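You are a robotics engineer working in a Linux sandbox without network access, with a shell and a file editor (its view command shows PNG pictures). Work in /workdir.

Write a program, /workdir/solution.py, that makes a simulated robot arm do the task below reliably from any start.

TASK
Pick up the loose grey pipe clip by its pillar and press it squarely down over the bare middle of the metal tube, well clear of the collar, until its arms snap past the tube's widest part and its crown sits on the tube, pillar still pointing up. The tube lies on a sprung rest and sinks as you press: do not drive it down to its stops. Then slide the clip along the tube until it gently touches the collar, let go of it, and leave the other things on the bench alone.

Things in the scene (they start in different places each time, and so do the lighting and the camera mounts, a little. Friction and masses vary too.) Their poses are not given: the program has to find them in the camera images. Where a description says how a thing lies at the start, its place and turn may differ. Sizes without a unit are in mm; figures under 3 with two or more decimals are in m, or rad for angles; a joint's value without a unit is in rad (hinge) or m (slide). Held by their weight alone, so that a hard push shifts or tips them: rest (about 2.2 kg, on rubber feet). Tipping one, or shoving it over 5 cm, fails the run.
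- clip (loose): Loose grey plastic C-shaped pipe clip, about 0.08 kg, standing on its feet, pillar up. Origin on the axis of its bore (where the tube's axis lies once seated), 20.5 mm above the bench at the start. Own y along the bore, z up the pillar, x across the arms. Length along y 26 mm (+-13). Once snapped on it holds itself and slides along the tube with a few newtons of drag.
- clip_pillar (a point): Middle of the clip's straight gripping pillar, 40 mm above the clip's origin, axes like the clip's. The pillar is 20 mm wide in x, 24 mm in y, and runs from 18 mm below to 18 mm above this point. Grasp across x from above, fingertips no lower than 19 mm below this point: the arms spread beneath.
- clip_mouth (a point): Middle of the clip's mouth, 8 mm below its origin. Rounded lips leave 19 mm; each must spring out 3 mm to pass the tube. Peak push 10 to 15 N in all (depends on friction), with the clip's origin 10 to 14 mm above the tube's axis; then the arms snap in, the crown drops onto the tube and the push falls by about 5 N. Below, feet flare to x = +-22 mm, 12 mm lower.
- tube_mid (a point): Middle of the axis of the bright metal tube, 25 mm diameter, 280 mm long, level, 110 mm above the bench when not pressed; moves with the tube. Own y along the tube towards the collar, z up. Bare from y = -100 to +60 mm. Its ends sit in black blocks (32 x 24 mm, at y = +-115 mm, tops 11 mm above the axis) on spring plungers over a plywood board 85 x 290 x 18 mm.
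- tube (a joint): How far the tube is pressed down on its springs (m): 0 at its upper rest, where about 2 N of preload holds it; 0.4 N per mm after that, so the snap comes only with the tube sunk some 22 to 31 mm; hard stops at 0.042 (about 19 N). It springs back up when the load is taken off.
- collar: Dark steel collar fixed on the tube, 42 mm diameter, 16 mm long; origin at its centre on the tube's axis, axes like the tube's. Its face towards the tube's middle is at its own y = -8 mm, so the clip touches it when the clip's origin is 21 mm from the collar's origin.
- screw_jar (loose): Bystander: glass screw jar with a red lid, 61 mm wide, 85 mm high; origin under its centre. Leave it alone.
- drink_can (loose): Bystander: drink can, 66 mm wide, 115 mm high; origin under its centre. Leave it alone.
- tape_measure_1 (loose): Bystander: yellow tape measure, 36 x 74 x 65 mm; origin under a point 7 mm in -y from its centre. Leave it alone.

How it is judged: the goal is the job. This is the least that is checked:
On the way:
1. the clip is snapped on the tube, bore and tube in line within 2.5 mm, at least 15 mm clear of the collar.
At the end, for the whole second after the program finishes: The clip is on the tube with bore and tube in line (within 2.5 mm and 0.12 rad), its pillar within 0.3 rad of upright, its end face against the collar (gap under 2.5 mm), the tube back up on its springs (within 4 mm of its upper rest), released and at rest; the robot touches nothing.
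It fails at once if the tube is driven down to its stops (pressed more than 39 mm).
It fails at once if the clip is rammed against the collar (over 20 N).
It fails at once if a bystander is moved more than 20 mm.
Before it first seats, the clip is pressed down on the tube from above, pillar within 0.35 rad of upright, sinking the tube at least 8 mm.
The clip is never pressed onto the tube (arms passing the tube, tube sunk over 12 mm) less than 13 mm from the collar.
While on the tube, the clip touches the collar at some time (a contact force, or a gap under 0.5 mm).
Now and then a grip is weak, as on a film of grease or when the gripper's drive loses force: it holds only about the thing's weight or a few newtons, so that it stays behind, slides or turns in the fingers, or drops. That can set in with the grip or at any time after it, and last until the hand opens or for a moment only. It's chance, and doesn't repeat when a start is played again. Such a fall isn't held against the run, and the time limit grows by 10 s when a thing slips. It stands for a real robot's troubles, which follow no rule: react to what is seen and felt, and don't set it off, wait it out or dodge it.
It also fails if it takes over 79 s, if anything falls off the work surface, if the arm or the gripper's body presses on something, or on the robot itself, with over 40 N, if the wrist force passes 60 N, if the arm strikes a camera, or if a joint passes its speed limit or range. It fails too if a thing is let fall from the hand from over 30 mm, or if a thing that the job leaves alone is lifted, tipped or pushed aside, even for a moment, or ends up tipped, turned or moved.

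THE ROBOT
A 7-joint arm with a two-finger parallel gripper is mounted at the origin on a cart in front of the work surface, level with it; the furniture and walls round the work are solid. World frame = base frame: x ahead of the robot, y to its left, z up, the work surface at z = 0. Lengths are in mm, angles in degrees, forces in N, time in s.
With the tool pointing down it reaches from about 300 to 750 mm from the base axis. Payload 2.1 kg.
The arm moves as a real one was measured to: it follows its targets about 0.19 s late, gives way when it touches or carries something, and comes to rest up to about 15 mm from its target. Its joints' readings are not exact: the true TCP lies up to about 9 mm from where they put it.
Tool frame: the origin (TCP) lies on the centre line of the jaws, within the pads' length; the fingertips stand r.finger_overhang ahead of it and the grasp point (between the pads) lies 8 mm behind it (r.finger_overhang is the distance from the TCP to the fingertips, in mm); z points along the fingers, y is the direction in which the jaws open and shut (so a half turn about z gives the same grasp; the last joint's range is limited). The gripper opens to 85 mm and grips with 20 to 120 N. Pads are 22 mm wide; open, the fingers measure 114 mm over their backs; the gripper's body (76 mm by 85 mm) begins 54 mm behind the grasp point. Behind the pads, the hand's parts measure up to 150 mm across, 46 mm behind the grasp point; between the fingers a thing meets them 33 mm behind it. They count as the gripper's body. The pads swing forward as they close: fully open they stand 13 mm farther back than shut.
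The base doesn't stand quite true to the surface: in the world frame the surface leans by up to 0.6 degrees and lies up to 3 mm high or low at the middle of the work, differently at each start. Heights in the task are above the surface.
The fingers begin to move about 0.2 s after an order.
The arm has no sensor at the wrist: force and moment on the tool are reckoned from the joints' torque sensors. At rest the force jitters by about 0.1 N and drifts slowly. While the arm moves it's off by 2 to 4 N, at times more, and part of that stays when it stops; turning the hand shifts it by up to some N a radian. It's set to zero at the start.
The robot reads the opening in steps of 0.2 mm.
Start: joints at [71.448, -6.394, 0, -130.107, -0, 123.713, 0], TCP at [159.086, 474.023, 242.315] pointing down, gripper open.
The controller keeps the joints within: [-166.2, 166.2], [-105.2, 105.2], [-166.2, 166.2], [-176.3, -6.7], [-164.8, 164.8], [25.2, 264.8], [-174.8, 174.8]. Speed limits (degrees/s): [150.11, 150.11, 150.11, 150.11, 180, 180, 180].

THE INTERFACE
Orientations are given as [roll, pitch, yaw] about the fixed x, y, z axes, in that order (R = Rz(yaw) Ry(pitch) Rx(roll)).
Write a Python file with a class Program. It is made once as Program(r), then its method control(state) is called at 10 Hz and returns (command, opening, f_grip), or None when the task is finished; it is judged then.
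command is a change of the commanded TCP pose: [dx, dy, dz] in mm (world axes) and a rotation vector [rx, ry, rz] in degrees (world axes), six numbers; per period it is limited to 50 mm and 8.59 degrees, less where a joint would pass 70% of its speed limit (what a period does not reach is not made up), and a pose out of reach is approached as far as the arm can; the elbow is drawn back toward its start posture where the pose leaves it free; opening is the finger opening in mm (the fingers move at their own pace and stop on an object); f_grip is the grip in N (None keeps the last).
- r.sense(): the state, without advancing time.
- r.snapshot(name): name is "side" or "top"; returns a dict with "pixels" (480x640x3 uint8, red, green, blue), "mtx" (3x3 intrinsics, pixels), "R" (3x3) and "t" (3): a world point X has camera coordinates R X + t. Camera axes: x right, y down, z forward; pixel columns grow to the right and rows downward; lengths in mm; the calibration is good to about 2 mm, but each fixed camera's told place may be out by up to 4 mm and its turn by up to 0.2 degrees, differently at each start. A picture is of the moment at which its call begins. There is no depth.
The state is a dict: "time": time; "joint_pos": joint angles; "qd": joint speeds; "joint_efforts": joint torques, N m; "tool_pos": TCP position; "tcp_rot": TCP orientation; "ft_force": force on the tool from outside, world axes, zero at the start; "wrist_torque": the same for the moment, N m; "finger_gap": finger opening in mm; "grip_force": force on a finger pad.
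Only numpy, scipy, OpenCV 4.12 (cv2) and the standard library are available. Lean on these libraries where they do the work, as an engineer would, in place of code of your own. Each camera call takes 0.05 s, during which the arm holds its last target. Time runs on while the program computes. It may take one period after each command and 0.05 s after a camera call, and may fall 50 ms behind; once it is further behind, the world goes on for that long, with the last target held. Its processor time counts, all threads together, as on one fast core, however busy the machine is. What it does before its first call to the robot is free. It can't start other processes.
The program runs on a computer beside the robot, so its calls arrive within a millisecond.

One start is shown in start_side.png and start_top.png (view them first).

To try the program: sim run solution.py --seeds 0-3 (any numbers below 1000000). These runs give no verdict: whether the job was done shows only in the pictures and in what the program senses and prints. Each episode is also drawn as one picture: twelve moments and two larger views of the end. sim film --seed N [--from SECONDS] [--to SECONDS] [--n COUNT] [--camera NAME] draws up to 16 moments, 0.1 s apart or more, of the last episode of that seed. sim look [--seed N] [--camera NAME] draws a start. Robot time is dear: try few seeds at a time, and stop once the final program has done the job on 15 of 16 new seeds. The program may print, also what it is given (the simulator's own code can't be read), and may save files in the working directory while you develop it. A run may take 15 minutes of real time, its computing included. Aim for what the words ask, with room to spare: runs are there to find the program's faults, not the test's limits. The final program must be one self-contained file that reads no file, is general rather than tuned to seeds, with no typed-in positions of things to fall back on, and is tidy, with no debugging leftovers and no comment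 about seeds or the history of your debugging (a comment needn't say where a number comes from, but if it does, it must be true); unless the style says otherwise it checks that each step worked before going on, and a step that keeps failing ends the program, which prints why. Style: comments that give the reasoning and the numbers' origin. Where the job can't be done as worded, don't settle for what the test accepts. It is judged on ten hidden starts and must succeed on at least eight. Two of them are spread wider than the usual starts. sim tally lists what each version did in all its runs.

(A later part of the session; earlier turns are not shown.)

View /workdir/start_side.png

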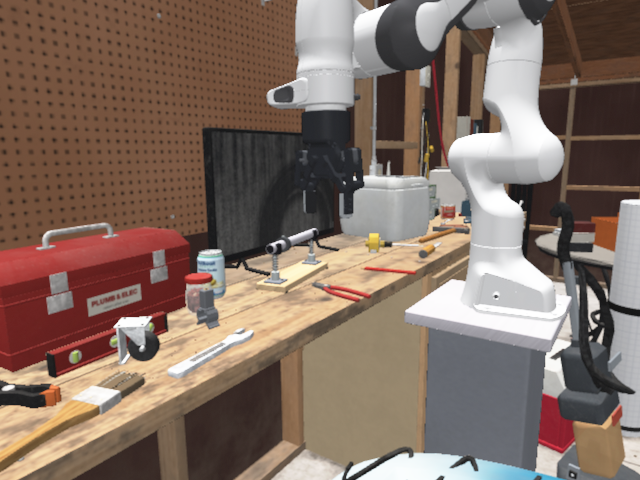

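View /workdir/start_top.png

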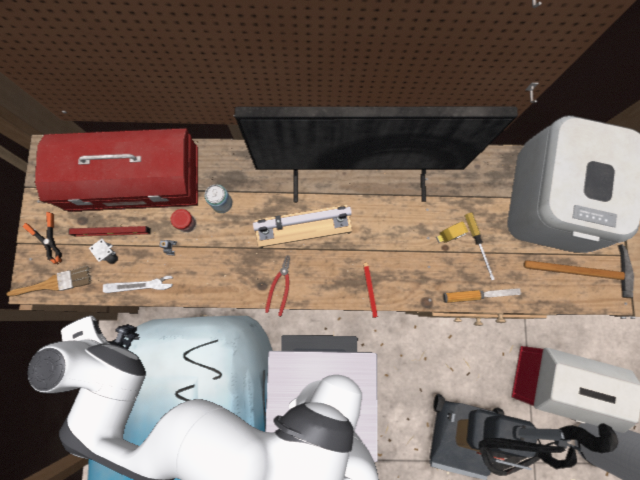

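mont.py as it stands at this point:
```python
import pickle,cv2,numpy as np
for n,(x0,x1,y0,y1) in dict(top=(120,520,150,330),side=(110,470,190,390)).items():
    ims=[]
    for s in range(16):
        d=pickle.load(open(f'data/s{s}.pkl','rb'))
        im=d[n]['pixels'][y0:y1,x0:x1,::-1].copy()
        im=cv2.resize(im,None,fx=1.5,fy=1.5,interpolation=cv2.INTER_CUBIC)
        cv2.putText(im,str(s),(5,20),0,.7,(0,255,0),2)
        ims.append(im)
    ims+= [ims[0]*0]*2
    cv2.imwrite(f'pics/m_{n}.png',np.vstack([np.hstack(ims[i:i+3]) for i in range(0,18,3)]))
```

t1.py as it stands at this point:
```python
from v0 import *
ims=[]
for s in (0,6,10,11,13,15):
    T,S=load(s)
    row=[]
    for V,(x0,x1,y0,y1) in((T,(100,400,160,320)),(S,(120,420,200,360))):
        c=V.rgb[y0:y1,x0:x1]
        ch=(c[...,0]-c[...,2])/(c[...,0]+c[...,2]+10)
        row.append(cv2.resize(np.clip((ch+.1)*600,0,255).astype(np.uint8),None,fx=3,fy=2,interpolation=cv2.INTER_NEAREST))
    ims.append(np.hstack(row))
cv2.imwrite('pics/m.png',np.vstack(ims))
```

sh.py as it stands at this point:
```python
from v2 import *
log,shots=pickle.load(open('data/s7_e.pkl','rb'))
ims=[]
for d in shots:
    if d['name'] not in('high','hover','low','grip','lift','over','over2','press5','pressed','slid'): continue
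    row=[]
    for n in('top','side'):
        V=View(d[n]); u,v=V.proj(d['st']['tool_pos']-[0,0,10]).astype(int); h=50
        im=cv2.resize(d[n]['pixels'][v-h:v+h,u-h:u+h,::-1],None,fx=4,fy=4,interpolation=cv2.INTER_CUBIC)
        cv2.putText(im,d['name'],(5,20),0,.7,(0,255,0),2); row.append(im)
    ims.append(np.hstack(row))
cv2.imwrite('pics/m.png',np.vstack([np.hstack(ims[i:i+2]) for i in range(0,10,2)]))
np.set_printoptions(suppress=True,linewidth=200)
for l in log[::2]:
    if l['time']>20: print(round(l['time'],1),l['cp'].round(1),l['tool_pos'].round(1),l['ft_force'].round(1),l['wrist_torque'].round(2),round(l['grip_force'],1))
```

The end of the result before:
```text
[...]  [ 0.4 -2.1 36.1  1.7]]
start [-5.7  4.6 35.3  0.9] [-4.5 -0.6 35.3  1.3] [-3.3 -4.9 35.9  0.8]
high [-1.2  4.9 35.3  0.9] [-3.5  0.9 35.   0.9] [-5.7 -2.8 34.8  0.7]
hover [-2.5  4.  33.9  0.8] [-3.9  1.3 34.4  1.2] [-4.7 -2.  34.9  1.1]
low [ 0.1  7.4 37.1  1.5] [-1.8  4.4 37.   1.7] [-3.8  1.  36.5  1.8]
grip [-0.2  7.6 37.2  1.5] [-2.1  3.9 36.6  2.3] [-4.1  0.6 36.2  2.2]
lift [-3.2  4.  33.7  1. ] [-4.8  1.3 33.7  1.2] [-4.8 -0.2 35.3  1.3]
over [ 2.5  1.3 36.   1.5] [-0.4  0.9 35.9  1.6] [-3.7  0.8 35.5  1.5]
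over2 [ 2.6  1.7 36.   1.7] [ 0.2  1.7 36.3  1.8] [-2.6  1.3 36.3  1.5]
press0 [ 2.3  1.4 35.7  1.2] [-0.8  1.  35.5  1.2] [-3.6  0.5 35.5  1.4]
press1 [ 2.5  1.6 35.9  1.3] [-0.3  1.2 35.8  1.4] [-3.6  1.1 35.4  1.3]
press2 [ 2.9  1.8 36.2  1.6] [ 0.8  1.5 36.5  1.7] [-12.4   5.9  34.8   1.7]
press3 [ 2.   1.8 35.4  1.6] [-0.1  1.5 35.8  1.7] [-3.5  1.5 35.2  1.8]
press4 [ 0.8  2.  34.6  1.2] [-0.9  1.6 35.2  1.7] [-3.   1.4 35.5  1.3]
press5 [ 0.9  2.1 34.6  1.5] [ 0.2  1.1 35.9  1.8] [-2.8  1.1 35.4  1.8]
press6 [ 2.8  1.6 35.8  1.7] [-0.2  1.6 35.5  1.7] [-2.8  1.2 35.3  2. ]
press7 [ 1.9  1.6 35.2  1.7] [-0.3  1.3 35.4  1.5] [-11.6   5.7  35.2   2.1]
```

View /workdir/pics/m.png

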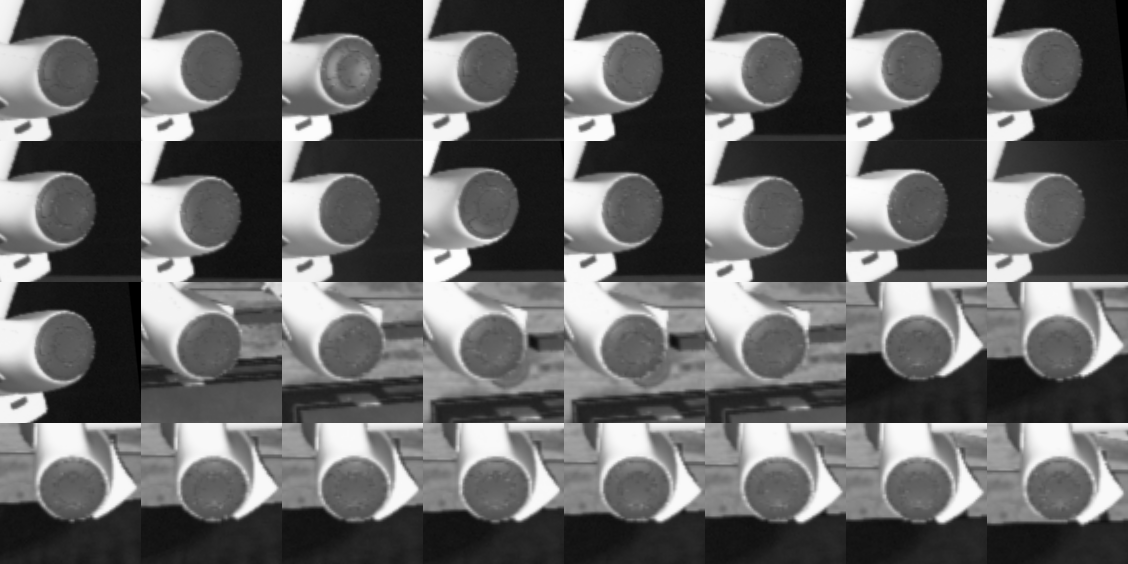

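```bash
cd /workdir; cat > part_a.py <<'E'
from dataclasses import dataclass, replace

import cv2
import numpy as np
from scipy.optimize import least_squares
from scipy.spatial.transform import Rotation

cv2.setNumThreads(1)

# ---- Sizes from the task description (mm) ----
CLIP_STAND = 20.5      # clip origin above the bench
PILLAR_TOP = 58.0      # above the clip origin
TUBE_HEIGHT = 110.0
COLLAR_Y = 68.0        # the bare part ends at +60 and the collar is 16 long
TOUCH_Y = COLLAR_Y - 21.0
TIP = 11.0             # shut fingertips ahead of the TCP

UP = np.array([0.0, 0.0, 1.0])


class StepFailed(Exception):
    """A step did not work; the job is taken up again from a fresh survey."""


def turn(axis, angle):
    """Rotation matrix about axis 'x', 'y' or 'z' (rad)."""
    return Rotation.from_rotvec(np.eye(3)["xyz".index(axis)] * angle).as_matrix()


# ============================ Shape models ============================

GREY, BRASS, PAD, BLACK, STEEL, COLLAR = range(6)


class Shape:
    """Convex prisms along y, each (x-z profile, y0, y1, material, lane).

    The prisms lie side by side, so no depth buffer is needed: `lane` gives a prism's
    place in the row along each axis, and the camera's side of the row is drawn last.
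    """

    def __init__(self, prisms):
        quads, normals, materials, lanes = [], [], [], []
        for profile, y0, y1, material, lane in prisms:
            a, b = (np.array([(x, y, z) for x, z in profile], float) for y in (y0, y1))
            faces = [(a[i - 1], a[i], b[i], b[i - 1]) for i in range(len(a))]
            faces += [(e[0], e[i], e[i + 1], e[i + 2]) for e in (a, b) for i in range(1, len(a) - 2, 2)]
            faces = np.array(faces)
            normal = np.cross(faces[:, 2] - faces[:, 0], faces[:, 3] - faces[:, 1])
            outward = np.sign(np.sum(normal * (faces.mean(1) - (a + b).mean(0) / 2), axis=1))
            quads.append(faces)
            normals.append(normal * (outward / np.linalg.norm(normal, axis=1))[:, None])
            materials += [material] * len(faces)
            lanes += [lane] * len(faces)
        self.quads, self.normals = np.concatenate(quads), np.concatenate(normals)
        self.materials, self.lanes = np.array(materials), np.array(lanes, float)


def rectangle(x0, x1, z0, z1):
    return [(x0, z0), (x1, z0), (x1, z1), (x0, z1)]


def circle(radius):
    return [(radius * np.cos(a), radius * np.sin(a)) for a in np.arange(12) * np.pi / 6]


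def clip_shape():
    """Pillar, lips and feet as described; the arms' curve is read off the pictures."""
    inner = [(9, 13), (14.5, 7), (15, -1), (10, -8), (20, -20.5)]
    outer = [(9, 18), (17, 10.5), (19, -1.5), (15, -9.5), (22, -19.5)]
    prisms = [(rectangle(-9, 9, 13, 22), -13, 13, GREY, (0, 0, 0.1)),
              (rectangle(-10, 10, 22, PILLAR_TOP - 1), -12, 12, GREY, (0, 0, 0.2)),
              (rectangle(-5, 5, PILLAR_TOP - 1, PILLAR_TOP), -5, 5, BRASS, (0, 0, 0.3))]
    for side in (-1, 1):
        for i in range(4):
            profile = [(side * x, z) for x, z in (inner[i], outer[i], outer[i + 1], inner[i + 1])]
            prisms.append((profile, -13, 13, GREY, (side, 0, -0.01 * i)))
    return Shape(prisms)


def tube_shape():
    """Tube, collar and the two blocks, which show on either side of the tube."""
    cuts = [-140, -127, -103, COLLAR_Y - 8, COLLAR_Y + 8, 103, 127, 140]
    prisms = []
    for y0, y1, lane in zip(cuts, cuts[1:], (-6, -5, 0, 5, 6, 7, 8)):
        if y0 < COLLAR_Y < y1:
            prisms.append((circle(21), y0, y1, COLLAR, (0, lane, 0)))
        else:
            prisms.append((circle(12.5), y0, y1, STEEL, (0, lane, 0)))
        if abs(y0 + y1) == 230:
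            prisms += [(rectangle(6 * side, 16 * side, -15, 11), y0, y1, BLACK, (0.4 * side, lane, 0))
                       for side in (-1, 1)]
    prisms += [(circle(11), y, y + 0.1, BLACK, (0, lane, 0)) for y, lane in ((-140, -7), (140, 9))]
    return Shape(prisms)


FG = dict(t=7.0, b=13.0, w=11.0, z=1.0, i=0.0)
PAD_TOP = 26.0         # above the TCP; the linkage higher up is not modelled


def finger_shape(gap):
    """Light pads with black backs, in the hand frame (x across the jaws, z up)."""
    # A 57 mm link starting 6 degrees inward gives the stated 13 mm retreat when open.
    start = np.radians(-6)
    tip = -TIP + 57 * (np.cos(start) - np.cos(np.arcsin(np.sin(start) + gap / 2 / 57)))
    prisms = []
    for side in (-1, 1):
        x = side * (gap / 2 + np.array([FG['i'], FG['t'], FG['b']]))
        prisms.append((rectangle(x[0], x[1], tip, tip + 38), -11, 11, PAD, (2 * side, 0, 0)))
        prisms.append((rectangle(x[1], x[2], tip + FG['z'], tip + 45), -FG['w'], FG['w'], BLACK, (3 * side, 0, 0)))
    return Shape(prisms)


CLIP, TUBE = clip_shape(), tube_shape()


# ============================ Pictures ============================

class View:
    """One picture with its calibration. `shift` (px) corrects the calibration locally."""

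    def __init__(self, shot, shift=(0.0, 0.0)):
        self.rgb = shot["pixels"].astype(np.float32)
        self.matrix = np.asarray(shot["mtx"]) @ shot["R"]
        self.eye = -np.asarray(shot["R"]).T @ shot["t"]
        self.shift = np.array(shift, float)

    def project(self, points):
        h = (points - self.eye) @ self.matrix.T
        return h[..., :2] / h[..., 2:] + self.shift

    def on_plane(self, pixel, z):
        ray = np.linalg.solve(self.matrix, np.append(pixel - self.shift, 1.0))
        return self.eye + ray * (z - self.eye[2]) / ray[2]

    def sample(self, points):
        return cv2.remap(self.rgb, self.project(points).astype(np.float32), None, cv2.INTER_LINEAR)

    def sight_axes(self, point):
        """Columns: right and up in the picture, and the line of sight to `point`."""
        ahead = (point - self.eye) / np.linalg.norm(point - self.eye)
        right = np.cross(ahead, UP) / np.linalg.norm(ahead[:2])
        return np.column_stack([right, np.cross(right, ahead), ahead])

    def window(self, bodies, margin):
        """Pixel box (x0, y0, x1, y1) round bodies, each (shape, rotation, position)."""
        uv = np.concatenate([self.project(s.quads.reshape(-1, 3) @ R.T + p) for s, R, p in bodies])
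        box = np.rint(np.r_[uv.min(0) - margin, uv.max(0) + margin + 1]).astype(int)
        if np.any(box[:2] < 12) or np.any(box[2:] > np.array(self.rgb.shape[1::-1]) - 12):
            raise StepFailed("what is looked for lies at the edge of the picture")
        return box

    def render(self, bodies, box, shift=(0, 0)):
        """Per pixel and material, the covered share times (1, surface normal).

        A picture of the bodies is nearly linear in these, whatever the lighting.
        """
        fine = 4   # subsamples per pixel side
        polygons, order, features = [], [], [np.zeros((1, 6, 4), np.float32)]
        for shape, R, p in bodies:
            eye = (self.eye - p) @ R
            seen = np.sum(shape.normals * (eye - shape.quads[:, 0]), axis=1) > 0
            polygons.append(self.project(shape.quads[seen] @ R.T + p))
            order.append(shape.lanes[seen] @ np.sign(eye))
            feature = np.zeros((seen.sum(), 6, 4), np.float32)
            feature[np.arange(len(feature)), shape.materials[seen]] = np.insert(shape.normals[seen] @ R.T, 0, 1, axis=1)
            features.append(feature)
        polygons = np.rint(((np.concatenate(polygons) + shift - box[:2] + 0.5) * fine - 0.5) * 16).astype(np.int32)
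        w, h = box[2:] - box[:2]
        face = np.zeros((h * fine, w * fine), np.uint16)
        for i in np.argsort(np.concatenate(order), kind="stable"):
            cv2.fillConvexPoly(face, polygons[i], int(i) + 1, cv2.LINE_8, 4)
        face = face.reshape(h, fine, w, fine).swapaxes(1, 2).reshape(h, w, -1)
        covered = face.any(axis=2)
        out = np.zeros((h, w, 6, 4), np.float32)
        out[covered] = np.concatenate(features)[face[covered]].mean(axis=1)
        return out

    def without(self, bodies, margin):
        """The picture with the bodies, and `margin` px round them, painted over."""
        box = self.window(bodies, margin + 4)
        mask = np.uint8(self.render(bodies, box)[..., 0].sum(axis=2) > 0.1)
        mask = cv2.dilate(mask, np.ones((2 * margin + 1,) * 2, np.uint8))
        out = self.rgb.copy()
        crop(out, box)[:] = cv2.inpaint(np.uint8(crop(out, box)), mask, 2, cv2.INPAINT_NS)
        return out


def crop(image, box):
    return image[box[1]:box[3], box[0]:box[2]]


def shading(features):
    """Covered pixels, their cover, and the ridge regression of colour on their features."""
    cover = features[..., 0].sum(axis=2)
    rows, cols = np.nonzero(cover)
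    design = features[rows, cols].reshape(len(rows), -1)
    ridge = np.diag(np.tile(np.float32([0.01, 0.3, 0.3, 0.3]), 6))
    return rows, cols, cover[rows, cols, None], design, np.linalg.solve(design.T @ design + ridge, design.T)


class Patch:
    """A box of a picture, to be explained as bodies standing before a known background."""

    def __init__(self, view, background, box):
        self.view, self.background, self.box = view, background, box
        self.change = view.rgb - background

    def residual(self, bodies, shift=(0, 0)):
        rows, cols, cover, design, solver = shading(self.view.render(bodies, self.box, shift))
        left = crop(self.change, self.box).copy()
        colour = left[rows, cols] + cover * crop(self.background, self.box)[rows, cols]
        left[rows, cols] = colour - design @ (solver @ colour)
        # Blurring widens the fit's basin; 20 grey levels is a gross mismatch.
        return cv2.GaussianBlur(left, (0, 0), 0.7).ravel() / 20

    def unexplained(self, bodies):
        """Share of the difference from the background that the bodies do not account for."""
        change = cv2.GaussianBlur(crop(self.change, self.box), (0, 0), 0.7) / 20
        return np.sum(self.residual(bodies) ** 2) / (np.sum(change ** 2) + 1)

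    def search(self, bodies, reach):
        """Try all whole-pixel shifts up to `reach`; return (unexplained share, shift)."""
        rows, cols, cover, design, solver = shading(self.view.render(bodies, self.box))
        shifts = np.mgrid[-reach:reach + 1, -reach:reach + 1].reshape(2, -1).T
        at = rows + self.box[1] + shifts[:, 1:], cols + self.box[0] + shifts[:, :1]
        change = self.change[at]
        colour = change + cover * self.background[at]
        left = colour - design @ (solver @ colour)
        total = np.array([np.sum(crop(self.change, self.box + np.tile(s, 2)) ** 2) for s in shifts]) + 1e4
        share = 1 + (np.sum(left ** 2, axis=(1, 2)) - np.sum(change ** 2, axis=(1, 2))) / total
        return share.min(), shifts[share.argmin()]


def refine(residual, start, steps, rounds=6):
    """Robust least squares. The renderer is stepped, so the differences span about half a pixel."""
    def jacobian(x):
        return np.column_stack([(residual(x + d) - residual(x - d)) / (2 * d.sum()) for d in np.diag(steps)])
    return least_squares(lambda x: residual(x + start), np.zeros(len(steps)), lambda x: jacobian(x + start),
                         x_scale=3 * np.array(steps), loss="soft_l1", max_nfev=rounds, ftol=3e-3).x + start


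# ============================ Finding things ============================

@dataclass
class Thing:
    """A pose as the top camera sees it, and the shift that makes the side camera agree there."""
    rot: np.ndarray
    pos: np.ndarray
    shift: np.ndarray


def yaw_of(rot):
    return np.arctan2(rot[1, 0], rot[0, 0])


def search_tube(top):
    """Rough pose: a bright bar with one dark band, in a plan view of all the arm can reach."""
    step, half = 3.0, 51
    x, y = np.meshgrid(np.arange(180, 900, step), np.arange(-700, 700, step), indexing="ij")
    plan = top.sample(np.dstack([x, y, np.full_like(x, TUBE_HEIGHT)]))
    whiteness = plan[..., 2] - 0.3 * plan[..., 0]   # wood is bright too, but not in blue
    grid = np.mgrid[-half:half + 1, -half:half + 1] * step
    found = []
    for yaw in np.radians(np.arange(0, 360, 4)):
        across, along = np.tensordot(turn("z", -yaw)[:2, :2], grid, 1)
        inside = (abs(across) < 25) & (abs(along) < 150)
        template = np.where((abs(across) < 12.5) & (abs(along) < 140), 1.0, -1.0)
        template[(abs(across) < 12.5) & (abs(along - COLLAR_Y) < 8)] = -2
        template = np.float32((template - template[inside].mean()) * inside)
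        _, score, _, (j, i) = cv2.minMaxLoc(cv2.matchTemplate(whiteness, template, cv2.TM_CCORR))
        found.append((score, yaw, x[i + half, 0], y[0, j + half]))
    _, yaw, x, y = max(found)
    return turn("z", yaw), np.array([x, y, TUBE_HEIGHT])


def find_tube(top, side):
    rot, pos = search_tube(top)

    def bodies(x):
        return [(TUBE, rot @ turn("z", x[2]), pos + (x[0], x[1], 0))]

    x = np.zeros(3)
    for margin in (3, 1):
        patch = Patch(top, top.without(bodies(x), margin), top.window(bodies(x), 4))
        x = refine(lambda x: patch.residual(bodies(x)), x, [1, 1, 0.01])
    tube = bodies(x)
    misfit = patch.unexplained(tube)
    # The two cameras can be some 15 mm at odds: 6 px at this distance.
    _, side.shift = Patch(side, side.without(tube, 7), side.window(tube, 3)).search(tube, 7)
    patch = Patch(side, side.without(tube, 2), side.window(tube, 4))
    side.shift = side.shift + refine(lambda x: patch.residual(tube, x), np.zeros(2), [0.4, 0.4])
    DBG('tube', misfit, patch.unexplained(tube), x, side.shift, patch=patch, bodies=tube)
    if misfit > 0.6:
        raise StepFailed("the tube was not found")
    return Thing(tube[0][1], tube[0][2], side.shift)


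def warmth(rgb):
    """Red over blue: about 0.2 on the wood, light or dark, and near 0 on grey things."""
    return (rgb[..., 0] - rgb[..., 2]) / (rgb[..., 0] + rgb[..., 2] + 10)


def grey_blobs(top):
    """Pixel centres of grey patches of about the clip's size, on wood and within reach."""
    warm = warmth(top.rgb)
    around = cv2.medianBlur(np.uint8(np.clip(warm * 400, 0, 255)), 41) / 400
    _, _, stats, centres = cv2.connectedComponentsWithStats(np.uint8((warm < 0.55 * around) & (around > 0.12)))
    blobs = []
    for (_, _, w, h, area), centre in zip(stats, centres):
        x, y, _ = top.on_plane(centre, CLIP_STAND)
        if 60 < area < 400 and max(w, h) < 40 and x > 280 and np.hypot(x, y) < 800:
            blobs.append(centre)
    return blobs


def greyness(view, box, clip):
    """The box as 0 (wood) to 1 (the colour found where the clip is expected)."""
    warm = warmth(crop(view.rgb, box))
    grey = np.percentile(warm[view.render(clip, box)[..., GREY, 0] > 0.5], 25)
    wood = warm[warm > grey + 0.08]
    span = 0.85 * (np.median(wood) - grey) if wood.size else 0.2
    return np.float32(np.clip(1 - (warm - grey) / span, 0, 1))


def match_clip(top, side, blob, attitude, height):
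    """Best of all yaws for a clip at a blob: the outline's correlations, and a refining function."""
    middle = attitude @ (0, 0, 15)   # about the middle of the outline
    centre = top.on_plane(blob, height + middle[2])

    def bodies(yaw, move=(0, 0)):
        spin = turn("z", yaw)
        return [(CLIP, spin @ attitude, centre - spin @ middle + np.append(move, 0))]

    yaws = np.radians(np.arange(0, 180 if attitude[2, 2] > 0.9 else 360, 15))
    every = [bodies(yaw)[0] for yaw in yaws]
    views = []
    for view, reach in ((top, 3), (side, 6)):
        box = view.window(every, reach + 1)
        views.append((view, box, greyness(view, box, every[:1]), reach))
    found = []
    for yaw in yaws:
        scores, shifts = [], []
        for view, box, grey, reach in views:
            outline = view.render(bodies(yaw), box)[reach:-reach, reach:-reach, GREY, 0]
            _, score, _, at = cv2.minMaxLoc(cv2.matchTemplate(grey, outline.copy(), cv2.TM_CCOEFF_NORMED))
            scores.append(score)
            shifts.append(np.array(at) - reach)
        found.append((scores, yaw, shifts))
    scores, yaw, shifts = max(found, key=lambda f: sum(f[0]))

    def refined():
        def residual(x):
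            return np.concatenate([3 * (view.render(bodies(x[2], x[:2]), box, shift)[..., GREY, 0] - grey).ravel()
                                   for (view, box, grey, _), shift in zip(views, ((0, 0), x[3:]))])
        moved = top.on_plane(blob + shifts[0], centre[2])
        start = np.r_[(moved - centre)[:2], yaw, shifts[1] + side.project(centre) - side.project(moved)]
        x = refine(residual, start, [1, 1, 0.05, 0.4, 0.4], 8)
        _, rot, pos = bodies(x[2], x[:2])[0]
        # With the clip half hidden from the side, the shift found at the tube is the better one.
        return Thing(rot, pos, side.shift + (x[3:] if scores[1] > 0.5 else 0))
    return scores, refined


def find_standing_clip(top, side):
    matches = []
    for blob in grey_blobs(top):
        try:
            matches.append(match_clip(top, side, blob, np.eye(3), CLIP_STAND))
        except StepFailed:
            continue
    DBG('clip', [np.round(m[0], 2).tolist() for m in matches])
    matches = [m for m in matches if m[0][0] > 0.75 and sum(m[0]) > 1.2]
    return max(matches, key=lambda m: sum(m[0]))[1]() if matches else None


# Tool axes to hand axes: x across the jaws, z up the fingers, like the clip's own.
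TOOL_TO_HAND = np.array([[0.0, 1, 0], [1, 0, 0], [0, 0, -1]])


def hand_rot(state):
    return Rotation.from_euler("xyz", state["tcp_rot"], degrees=True).as_matrix() @ TOOL_TO_HAND


def finger_patch(side, background, bodies, margin=5):
    """A patch round bodies, of which the first is the fingers, cut off at the top of the pads."""
    _, rot, pos = bodies[0]
    box = side.window(bodies, margin)
    box[1] = side.project(pos + rot @ (0, 0, PAD_TOP - 4))[1]
    return Patch(side, background, box)
E
cat > dbg.py <<'E'
import numpy as np, cv2
np.set_printoptions(precision=2,suppress=True,linewidth=200)
PICS=[]
def DBG(*a,patch=None,bodies=None):
    print('   ',*[round(float(v),2) if isinstance(v,(float,np.floating)) else v for v in a])
    if patch is not None:
        b=patch.box; I=patch.view.rgb[b[1]:b[3],b[0]:b[2]]; B=patch.background[b[1]:b[3],b[0]:b[2]]
        rows,cols,cover,design,solver=shading(patch.view.render(bodies,b))
        M=B.copy(); M[rows,cols]=(1-cover)*B[rows,cols]+design@(solver@(I[rows,cols]-(1-cover)*B[rows,cols]))
        PICS.append((str(a[0]),np.clip(np.hstack([I,M,abs(I-M)*2]),0,255).astype(np.uint8)))
def sheet(P,f,cols=3,W=640,H=240):
    ims=[]
    for n,im in P:
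        k=min(W/im.shape[1],H/im.shape[0]); t=cv2.resize(im[...,::-1],None,fx=k,fy=k,interpolation=0)[:H,:W]
        o=np.zeros((H+4,W+4,3),np.uint8); o[:t.shape[0],:t.shape[1]]=t; cv2.putText(o,n,(5,20),0,.6,(0,255,0),1); ims.append(o)
    while len(ims)%cols: ims.append(ims[0]*0)
    cv2.imwrite(f,np.vstack([np.hstack(ims[i:i+cols]) for i in range(0,len(ims),cols)]))
E
cat > t2.py <<'E'
exec(open('part_a.py').read()); exec(open('dbg.py').read())
import pickle,time
for s in range(16):
    d=pickle.load(open(f'data/s{s}.pkl','rb')); T,S=View(d['top']),View(d['side']); t=time.process_time()
    tube=find_tube(T,S); t1=time.process_time(); c=find_standing_clip(T,S)
    print(s,tube.pos,round(np.degrees(yaw_of(tube.rot)),1),c.pos,round(np.degrees(yaw_of(c.rot)),1),c.shift,round(t1-t,2),round(time.process_time()-t1,2))
sheet(PICS,'pics/m.png',2,900,200)
E
OMP_NUM_THREADS=1 python3 t2.py
```

View /workdir/pics/m.png

```text
    tube 0.07 0.04 [-1.91 -0.83 -0.01] [-0.   1.7]
    clip [[0.44, 0.29], [0.46, 0.05], [0.51, 0.32], [0.36, 0.02], [0.35, 0.28], [0.92, 0.71], [0.67, 0.17]]
0 [496.09  49.17 110.  ] -16.9 [514.61 390.45  20.5 ] 55.5 [1.54 0.84] 0.58 0.66
    tube 0.44 0.43 [ 0.95 -4.38 -0.02] [-8.99 -4.78]
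    clip [[0.43, 0.41], [0.46, 0.35], [0.45, 0.21], [0.48, 0.42], [0.32, 0.51], [0.48, 0.15], [0.91, 0.73], [0.64, 0.41]]
1 [333.95 477.62 110.  ] -172.9 [413.6  252.47  20.5 ] 80.2 [ 1.05 -0.96] 0.68 0.85
    tube 0.08 0.1 [-2.7   3.39  0.03] [-1.39  2.04]
    clip [[0.41, 0.26], [0.48, 0.17], [0.51, 0.33], [0.37, 0.31], [0.93, 0.9], [0.59, 0.5], [0.66, 0.13]]
2 [ 510.3  -132.61  110.  ] -14.2 [460.18 342.62  20.5 ] 145.6 [-0.36  0.58] 0.6 0.7
    tube 0.07 0.04 [-2.76  1.76 -0.02] [-1.03 -0.36]
    clip [[0.44, 0.19], [0.48, 0.07], [0.51, 0.13], [0.36, 0.33], [0.58, 0.57], [0.58, 0.23], [0.89, 0.93]]
3 [492.24 -77.24 110.  ] 3.0 [372.94 351.61  20.5 ] 48.1 [-1.71 -0.07] 0.56 0.74
    tube 0.08 0.26 [-3.54  0.41  0.01] [-1.3  -0.18]
    clip [[0.47, 0.15], [0.47, 0.14], [0.5, 0.23], [0.5, 0.33], [0.4, 0.28], [0.89, 0.9], [0.65, 0.08]]
4 [536.46 -78.59 110.  ] -11.3 [454.58 342.46  20.5 ] 18.3 [ 0.1  -1.04] 0.76 0.75
    tube 0.08 0.05 [-2.68 -1.59  0.  ] [-0.9   0.51]
    clip [[0.49, 0.26], [0.39, 0.38], [0.51, 0.33], [0.47, 0.33], [0.38, 0.3], [0.62, 0.47], [0.63, 0.22], [0.92, 0.71]]
5 [516.32  81.41 110.  ] -7.8 [398.27 315.2   20.5 ] 36.0 [ 0.07 -0.69] 0.77 0.73
    tube 0.07 0.14 [-3.35  0.83 -0.  ] [-0.02 -1.48]
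    clip [[0.48, 0.13], [0.53, 0.21], [0.53, 0.26], [0.32, 0.03], [0.37, 0.32], [0.94, 0.79], [0.61, 0.54], [0.65, 0.13]]
6 [500.65 -27.17 110.  ] -4.3 [479.03 335.05  20.5 ] 167.6 [-0.32 -2.71] 0.75 0.81
    tube 0.08 0.05 [-3.87  0.1  -0.03] [-1.55  0.04]
    clip [[0.45, 0.29], [0.47, 0.06], [0.49, 0.27], [0.47, 0.21], [0.38, 0.29], [0.37, 0.13], [0.91, 0.92], [0.65, 0.14], [0.6, 0.15]]
7 [518.13  23.1  110.  ] -9.5 [435.35 351.41  20.5 ] 29.8 [-1.43 -1.27] 0.82 0.98
    tube 0.1 0.03 [-2.03 -1.41  0.03] [ 0.28 -0.25]
    clip [[0.42, 0.25], [0.49, 0.35], [0.52, 0.15], [0.35, 0.37], [0.92, 0.71], [0.64, 0.18], [0.58, 0.37]]
8 [522.97  84.59 110.  ] 9.9 [412.97 337.08  20.5 ] 36.6 [ 0.19 -0.85] 0.6 0.66
    tube 0.08 0.07 [-5.46  2.88  0.03] [-0.66  1.98]
    clip [[0.49, 0.11], [0.46, 0.38], [0.54, 0.23], [0.55, 0.18], [0.37, 0.3], [0.95, 0.69], [0.63, 0.49], [0.65, 0.13]]
9 [ 507.54 -172.12  110.  ] 9.5 [517.55 307.61  20.5 ] 110.4 [-0.32  2.64] 0.5 0.77
    tube 0.06 0.03 [-3.89  1.45 -0.  ] [-1.2   0.77]
    clip [[0.44, 0.58], [0.46, 0.13], [0.52, 0.11], [0.54, 0.21], [0.34, 0.37], [0.66, 0.49], [0.66, 0.11], [0.92, 0.96], [0.6, 0.29]]
10 [ 542.11 -119.55  110.  ] -12.2 [365.65 399.9   20.5 ] 121.8 [-0.4  -0.94] 0.51 0.88
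    tube 0.1 0.06 [-3.52  3.17 -0.  ] [-4.53 -0.33]
    clip [[0.48, 0.11], [0.45, 0.22], [0.55, 0.09], [0.92, 0.9], [0.36, 0.3], [0.66, 0.18]]
11 [485.48 -69.83 110.  ] -16.2 [537.98 282.11  20.5 ] 157.4 [-4.74 -0.45] 0.76 0.62
    tube 0.07 0.05 [-3.16 -0.9   0.01] [-1.3  -0.96]
    clip [[0.45, 0.34], [0.45, 0.34], [0.54, 0.29], [0.33, 0.33], [0.59, 0.5], [0.92, 0.83], [0.66, 0.18]]
12 [524.84  85.1  110.  ] -11.2 [441.71 308.81  20.5 ] 148.3 [-0.12 -0.97] 0.67 0.72
    tube 0.06 0.04 [-2.51 -1.5  -0.01] [2.37 0.32]
    clip [[0.5, 0.29], [0.46, 0.45], [0.54, 0.39], [0.37, 0.34], [0.93, 0.8], [0.63, 0.24]]
13 [528.49  75.5  110.  ] -8.3 [441.54 416.99  20.5 ] 145.0 [ 4.49 -0.97] 0.77 0.65
    tube 0.08 0.05 [-2.62  1.69  0.01] [-1.07  0.16]
    clip [[0.34, 0.39], [0.44, 0.34], [0.47, 0.1], [0.54, 0.3], [0.9, 0.83], [0.21, 0.38], [0.37, 0.3], [0.61, 0.34]]
14 [ 492.38 -101.31  110.  ] 12.6 [568.91 285.15  20.5 ] 168.0 [-0.27  0.04] 0.54 0.8
    tube 0.08 0.04 [-3.29 -2.78  0.  ] [-0.38  2.16]
    clip [[0.51, 0.27], [0.5, 0.09], [0.51, 0.19], [0.55, 0.36], [0.45, 0.09], [0.38, 0.31], [0.95, 0.74], [0.57, 0.37]]
15 [515.71 125.22 110.  ] -15.8 [455.19 302.47  20.5 ] 168.9 [0.29 1.3 ] 0.85 0.86
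```

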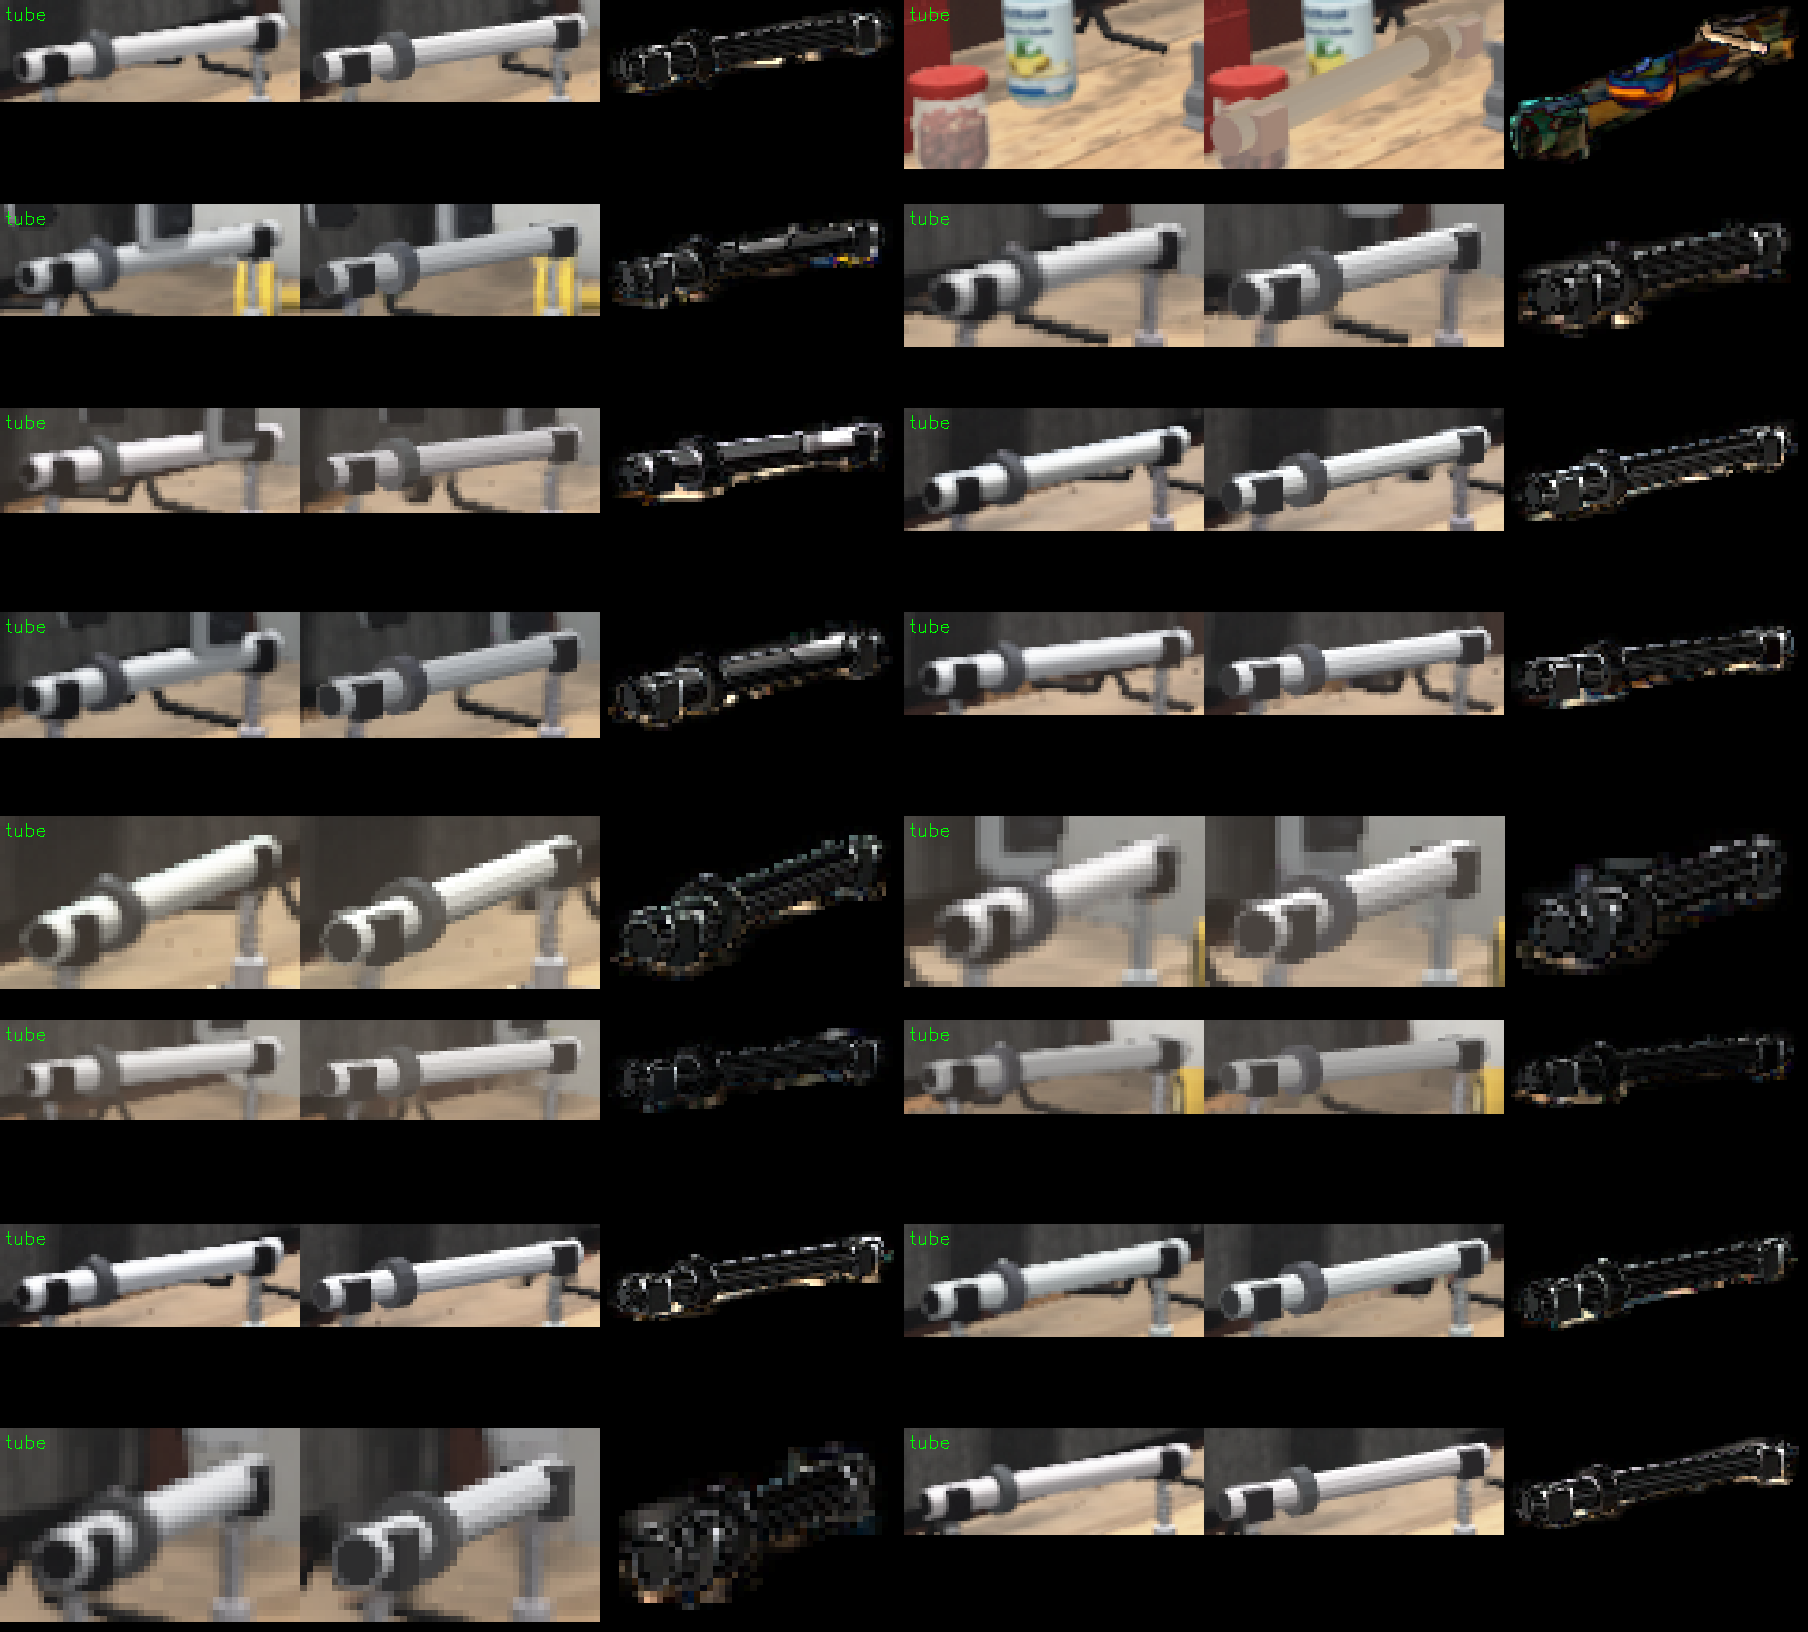

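```bash
cd /workdir; python3 - <<'E'
s=open('part_a.py').read()
a=s.index('    found = []\n    for yaw in np.radians(np.arange(0, 360, 4))'); b=s.index('def find_tube')
s=s[:a]+'''    best, best_yaw = -np.inf, 0.0
    for yaw in np.radians(np.arange(0, 360, 4)):
        across, along = np.tensordot(turn("z", -yaw)[:2, :2], grid, 1)
        inside = (abs(across) < 25) & (abs(along) < 150)
        template = np.where((abs(across) < 12.5) & (abs(along) < 140), 1.0, -1.0)
        template[(abs(across) < 12.5) & (abs(along - COLLAR_Y) < 8)] = -2
        template = np.float32((template - template[inside].mean()) * inside)
        score = cv2.matchTemplate(whiteness, template, cv2.TM_CCORR)
        best, best_yaw = np.maximum(score, best), np.where(score > best, yaw, best_yaw)
    # Bright tools score well too, so the full model chooses among the best few places.
    found = []
    for _ in range(4):
        i, j = np.unravel_index(best.argmax(), best.shape)
        best[max(i - 15, 0):i + 15, max(j - 40, 0):j + 40] = -np.inf
        for flip in (0, np.pi):
            tube = [(TUBE, turn("z", best_yaw[i, j] + flip), np.array([x[i + half, 0], y[0, j + half], TUBE_HEIGHT]))]
            found.append((Patch(top, top.without(tube, 3), top.window(tube, 3)).search(tube, 2)[0], tube[0]))
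    DBG('cands', np.array([f[0] for f in found]))
    return min(found, key=lambda f: f[0])[1][1:]


'''+s[b:]
s=s.replace("if misfit > 0.6","if misfit > 0.3")
open('part_a.py','w').write(s)
E
cat > t3.py <<'E'
exec(open('part_a.py').read()); exec(open('dbg.py').read())
import pickle,time
for s in range(16):
    d=pickle.load(open(f'data/s{s}.pkl','rb')); T,S=View(d['top']),View(d['side'])
    tube=find_tube(T,S)
    x,y=np.meshgrid(np.arange(-20,20.1,.5),np.arange(-70,50,1.),indexing='ij')
    c=T.sample(np.dstack([x,y,0*x])@tube.rot.T+tube.pos); w=c[...,0]-c[...,2]
    out=[]
    for seg in (w[:,:40],w[:,-40:]):
        p=seg.mean(1); m=p[35:45].mean(); l=np.interp(-(m+p[:6].mean())/2,-p[4:30],x[4:30,0]); r=np.interp((m+p[-6:].mean())/2,p[50:-4],x[50:-4,0]); out+=[(l+r)/2]
    print(s,'chroma centre',np.array(out),r-l)
log,shots=pickle.load(open('data/s7_e.pkl','rb')); PICS.clear()
T,S=View(shots[0]['top']),View(shots[0]['side']); tube=find_tube(T,S); clip=find_standing_clip(T,S)
for d in shots[1:4]:
    V=View(d['side'],clip.shift); st=d['st']; R=hand_rot(st); E=V.sight_axes(st['tool_pos'])
    def bod(x): return [(finger_shape(st['finger_gap']),R,st['tool_pos']+E[:,:2]@x[:2])]
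    sh,px=finger_patch(V,S.rgb,bod([0,0])).search(bod([0,0]),7); print(sh,px)
    x=px*[2.1,-2.1]; P=finger_patch(V,S.rgb,bod(x))
    x=refine(lambda x:P.residual(bod(x)),x,[1,1]); DBG('f',x,P.unexplained(bod(x)),patch=P,bodies=bod(x))
    old=dict(FG)
    def res(x):
        FG.update(zip('tbwzi',x[2:])); return P.residual(bod(x))
    x=refine(res,np.r_[x,[old[k] for k in 'tbwzi']],[1]*7,12);res(x); DBG('f',x,P.unexplained(bod(x)),patch=P,bodies=bod(x)); FG.update(old)
sheet(PICS[1:],'pics/m.png',2,900,250)
E
OMP_NUM_THREADS=1 python3 t3.py
```

View /workdir/pics/m.png

```text
    cands [0.25 0.34 0.5  0.53 0.74 0.78 0.78 0.87]
    tube 0.07 0.04 [-1.91 -0.83 -0.01] [-0.   1.7]
0 chroma centre [1.62 1.64] 24.91119164685795
    cands [0.51 0.53 0.28 0.4  0.78 0.82 0.65 0.68]
    tube 0.08 0.13 [-4.57 -0.19 -0.01] [-0.01 -0.33]
1 chroma centre [1.42 1.27] 23.55986427169197
    cands [0.37 0.5  0.5  0.54 0.83 0.86 1.02 1.  ]
    tube 0.08 0.1 [-2.7   3.39  0.03] [-1.39  2.04]
2 chroma centre [1.55 1.36] 24.183516451005776
    cands [0.27 0.42 0.52 0.54 0.8  0.83 0.72 0.77]
    tube 0.07 0.04 [-2.76  1.76 -0.02] [-1.03 -0.36]
3 chroma centre [1.03 1.06] 24.597995247801137
    cands [0.2  0.35 0.55 0.56 0.78 0.82 1.03 1.04]
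    tube 0.08 0.26 [-3.54  0.41  0.01] [-1.3  -0.18]
4 chroma centre [1.38 1.25] 24.75700361419199
    cands [0.21 0.34 0.54 0.56 0.71 0.72 0.69 0.65]
    tube 0.08 0.05 [-2.68 -1.59  0.  ] [-0.9   0.51]
5 chroma centre [1.75 1.47] 24.224970053493525
    cands [0.15 0.3  0.51 0.53 0.79 0.82 0.76 0.74]
    tube 0.07 0.14 [-3.35  0.83 -0.  ] [-0.02 -1.48]
6 chroma centre [1.37 1.19] 25.48958880691362
    cands [0.34 0.46 0.51 0.53 0.8  0.82 0.87 0.84]
    tube 0.08 0.05 [-3.87  0.1  -0.03] [-1.55  0.04]
7 chroma centre [1.68 1.55] 24.73872895486512
    cands [0.34 0.43 0.51 0.53 0.58 0.56 0.66 0.63]
    tube 0.1 0.03 [-2.03 -1.41  0.03] [ 0.28 -0.25]
8 chroma centre [-1.05 -1.2 ] 22.88076211501798
    cands [0.37 0.56 0.51 0.54 0.87 0.85 0.87 0.75]
    tube 0.08 0.07 [-5.46  2.88  0.03] [-0.66  1.98]
9 chroma centre [1.41 1.53] 24.657414257575027
    cands [0.17 0.3  0.59 0.61 0.97 0.93 0.91 0.97]
    tube 0.06 0.03 [-3.89  1.45 -0.  ] [-1.2   0.77]
10 chroma centre [1.25 1.14] 24.508661930773123
    cands [0.2  0.34 0.61 0.62 0.85 0.9  0.86 0.85]
    tube 0.1 0.06 [-3.52  3.17 -0.  ] [-4.53 -0.33]
11 chroma centre [1.19 1.04] 24.43776464459697
    cands [0.18 0.32 0.53 0.54 0.68 0.7  0.64 0.67]
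    tube 0.07 0.05 [-3.16 -0.9   0.01] [-1.3  -0.96]
12 chroma centre [1.31 1.18] 25.292173299871465
    cands [0.17 0.29 0.51 0.54 0.63 0.66 0.65 0.61]
    tube 0.06 0.04 [-2.51 -1.5  -0.01] [2.37 0.32]
13 chroma centre [1.74 1.49] 25.05976573143773
    cands [0.23 0.42 0.57 0.58 0.66 0.71 0.77 0.8 ]
    tube 0.08 0.05 [-2.62  1.69  0.01] [-1.07  0.16]
14 chroma centre [1.26 1.25] 24.150310646166496
    cands [0.22 0.36 0.52 0.53 0.93 0.85 0.67 0.69]
    tube 0.08 0.04 [-3.29 -2.78  0.  ] [-0.38  2.16]
15 chroma centre [1.42 1.26] 24.922895463473157
    cands [0.34 0.46 0.51 0.53 0.8  0.82 0.87 0.84]
    tube 0.08 0.05 [-3.87  0.1  -0.03] [-1.55  0.04]
    clip [[0.45, 0.29], [0.47, 0.06], [0.49, 0.27], [0.47, 0.21], [0.38, 0.29], [0.37, 0.13], [0.91, 0.92], [0.65, 0.14], [0.6, 0.15]]
0.2712558 [2 1]
    f [ 3.34 -3.21] 0.15
    f [ 3.7  -2.93  7.61 13.49  7.72  0.58  1.62] 0.02
0.18011802 [1 2]
    f [ 2.67 -3.66] 0.12
    f [ 2.93 -4.45  8.84 12.61 10.43  9.04  0.54] 0.06
0.11147958 [1 1]
    f [ 2.4  -2.45] 0.06
    f [ 2.68 -4.1   7.54 13.61  8.08  7.22  0.24] 0.04
```

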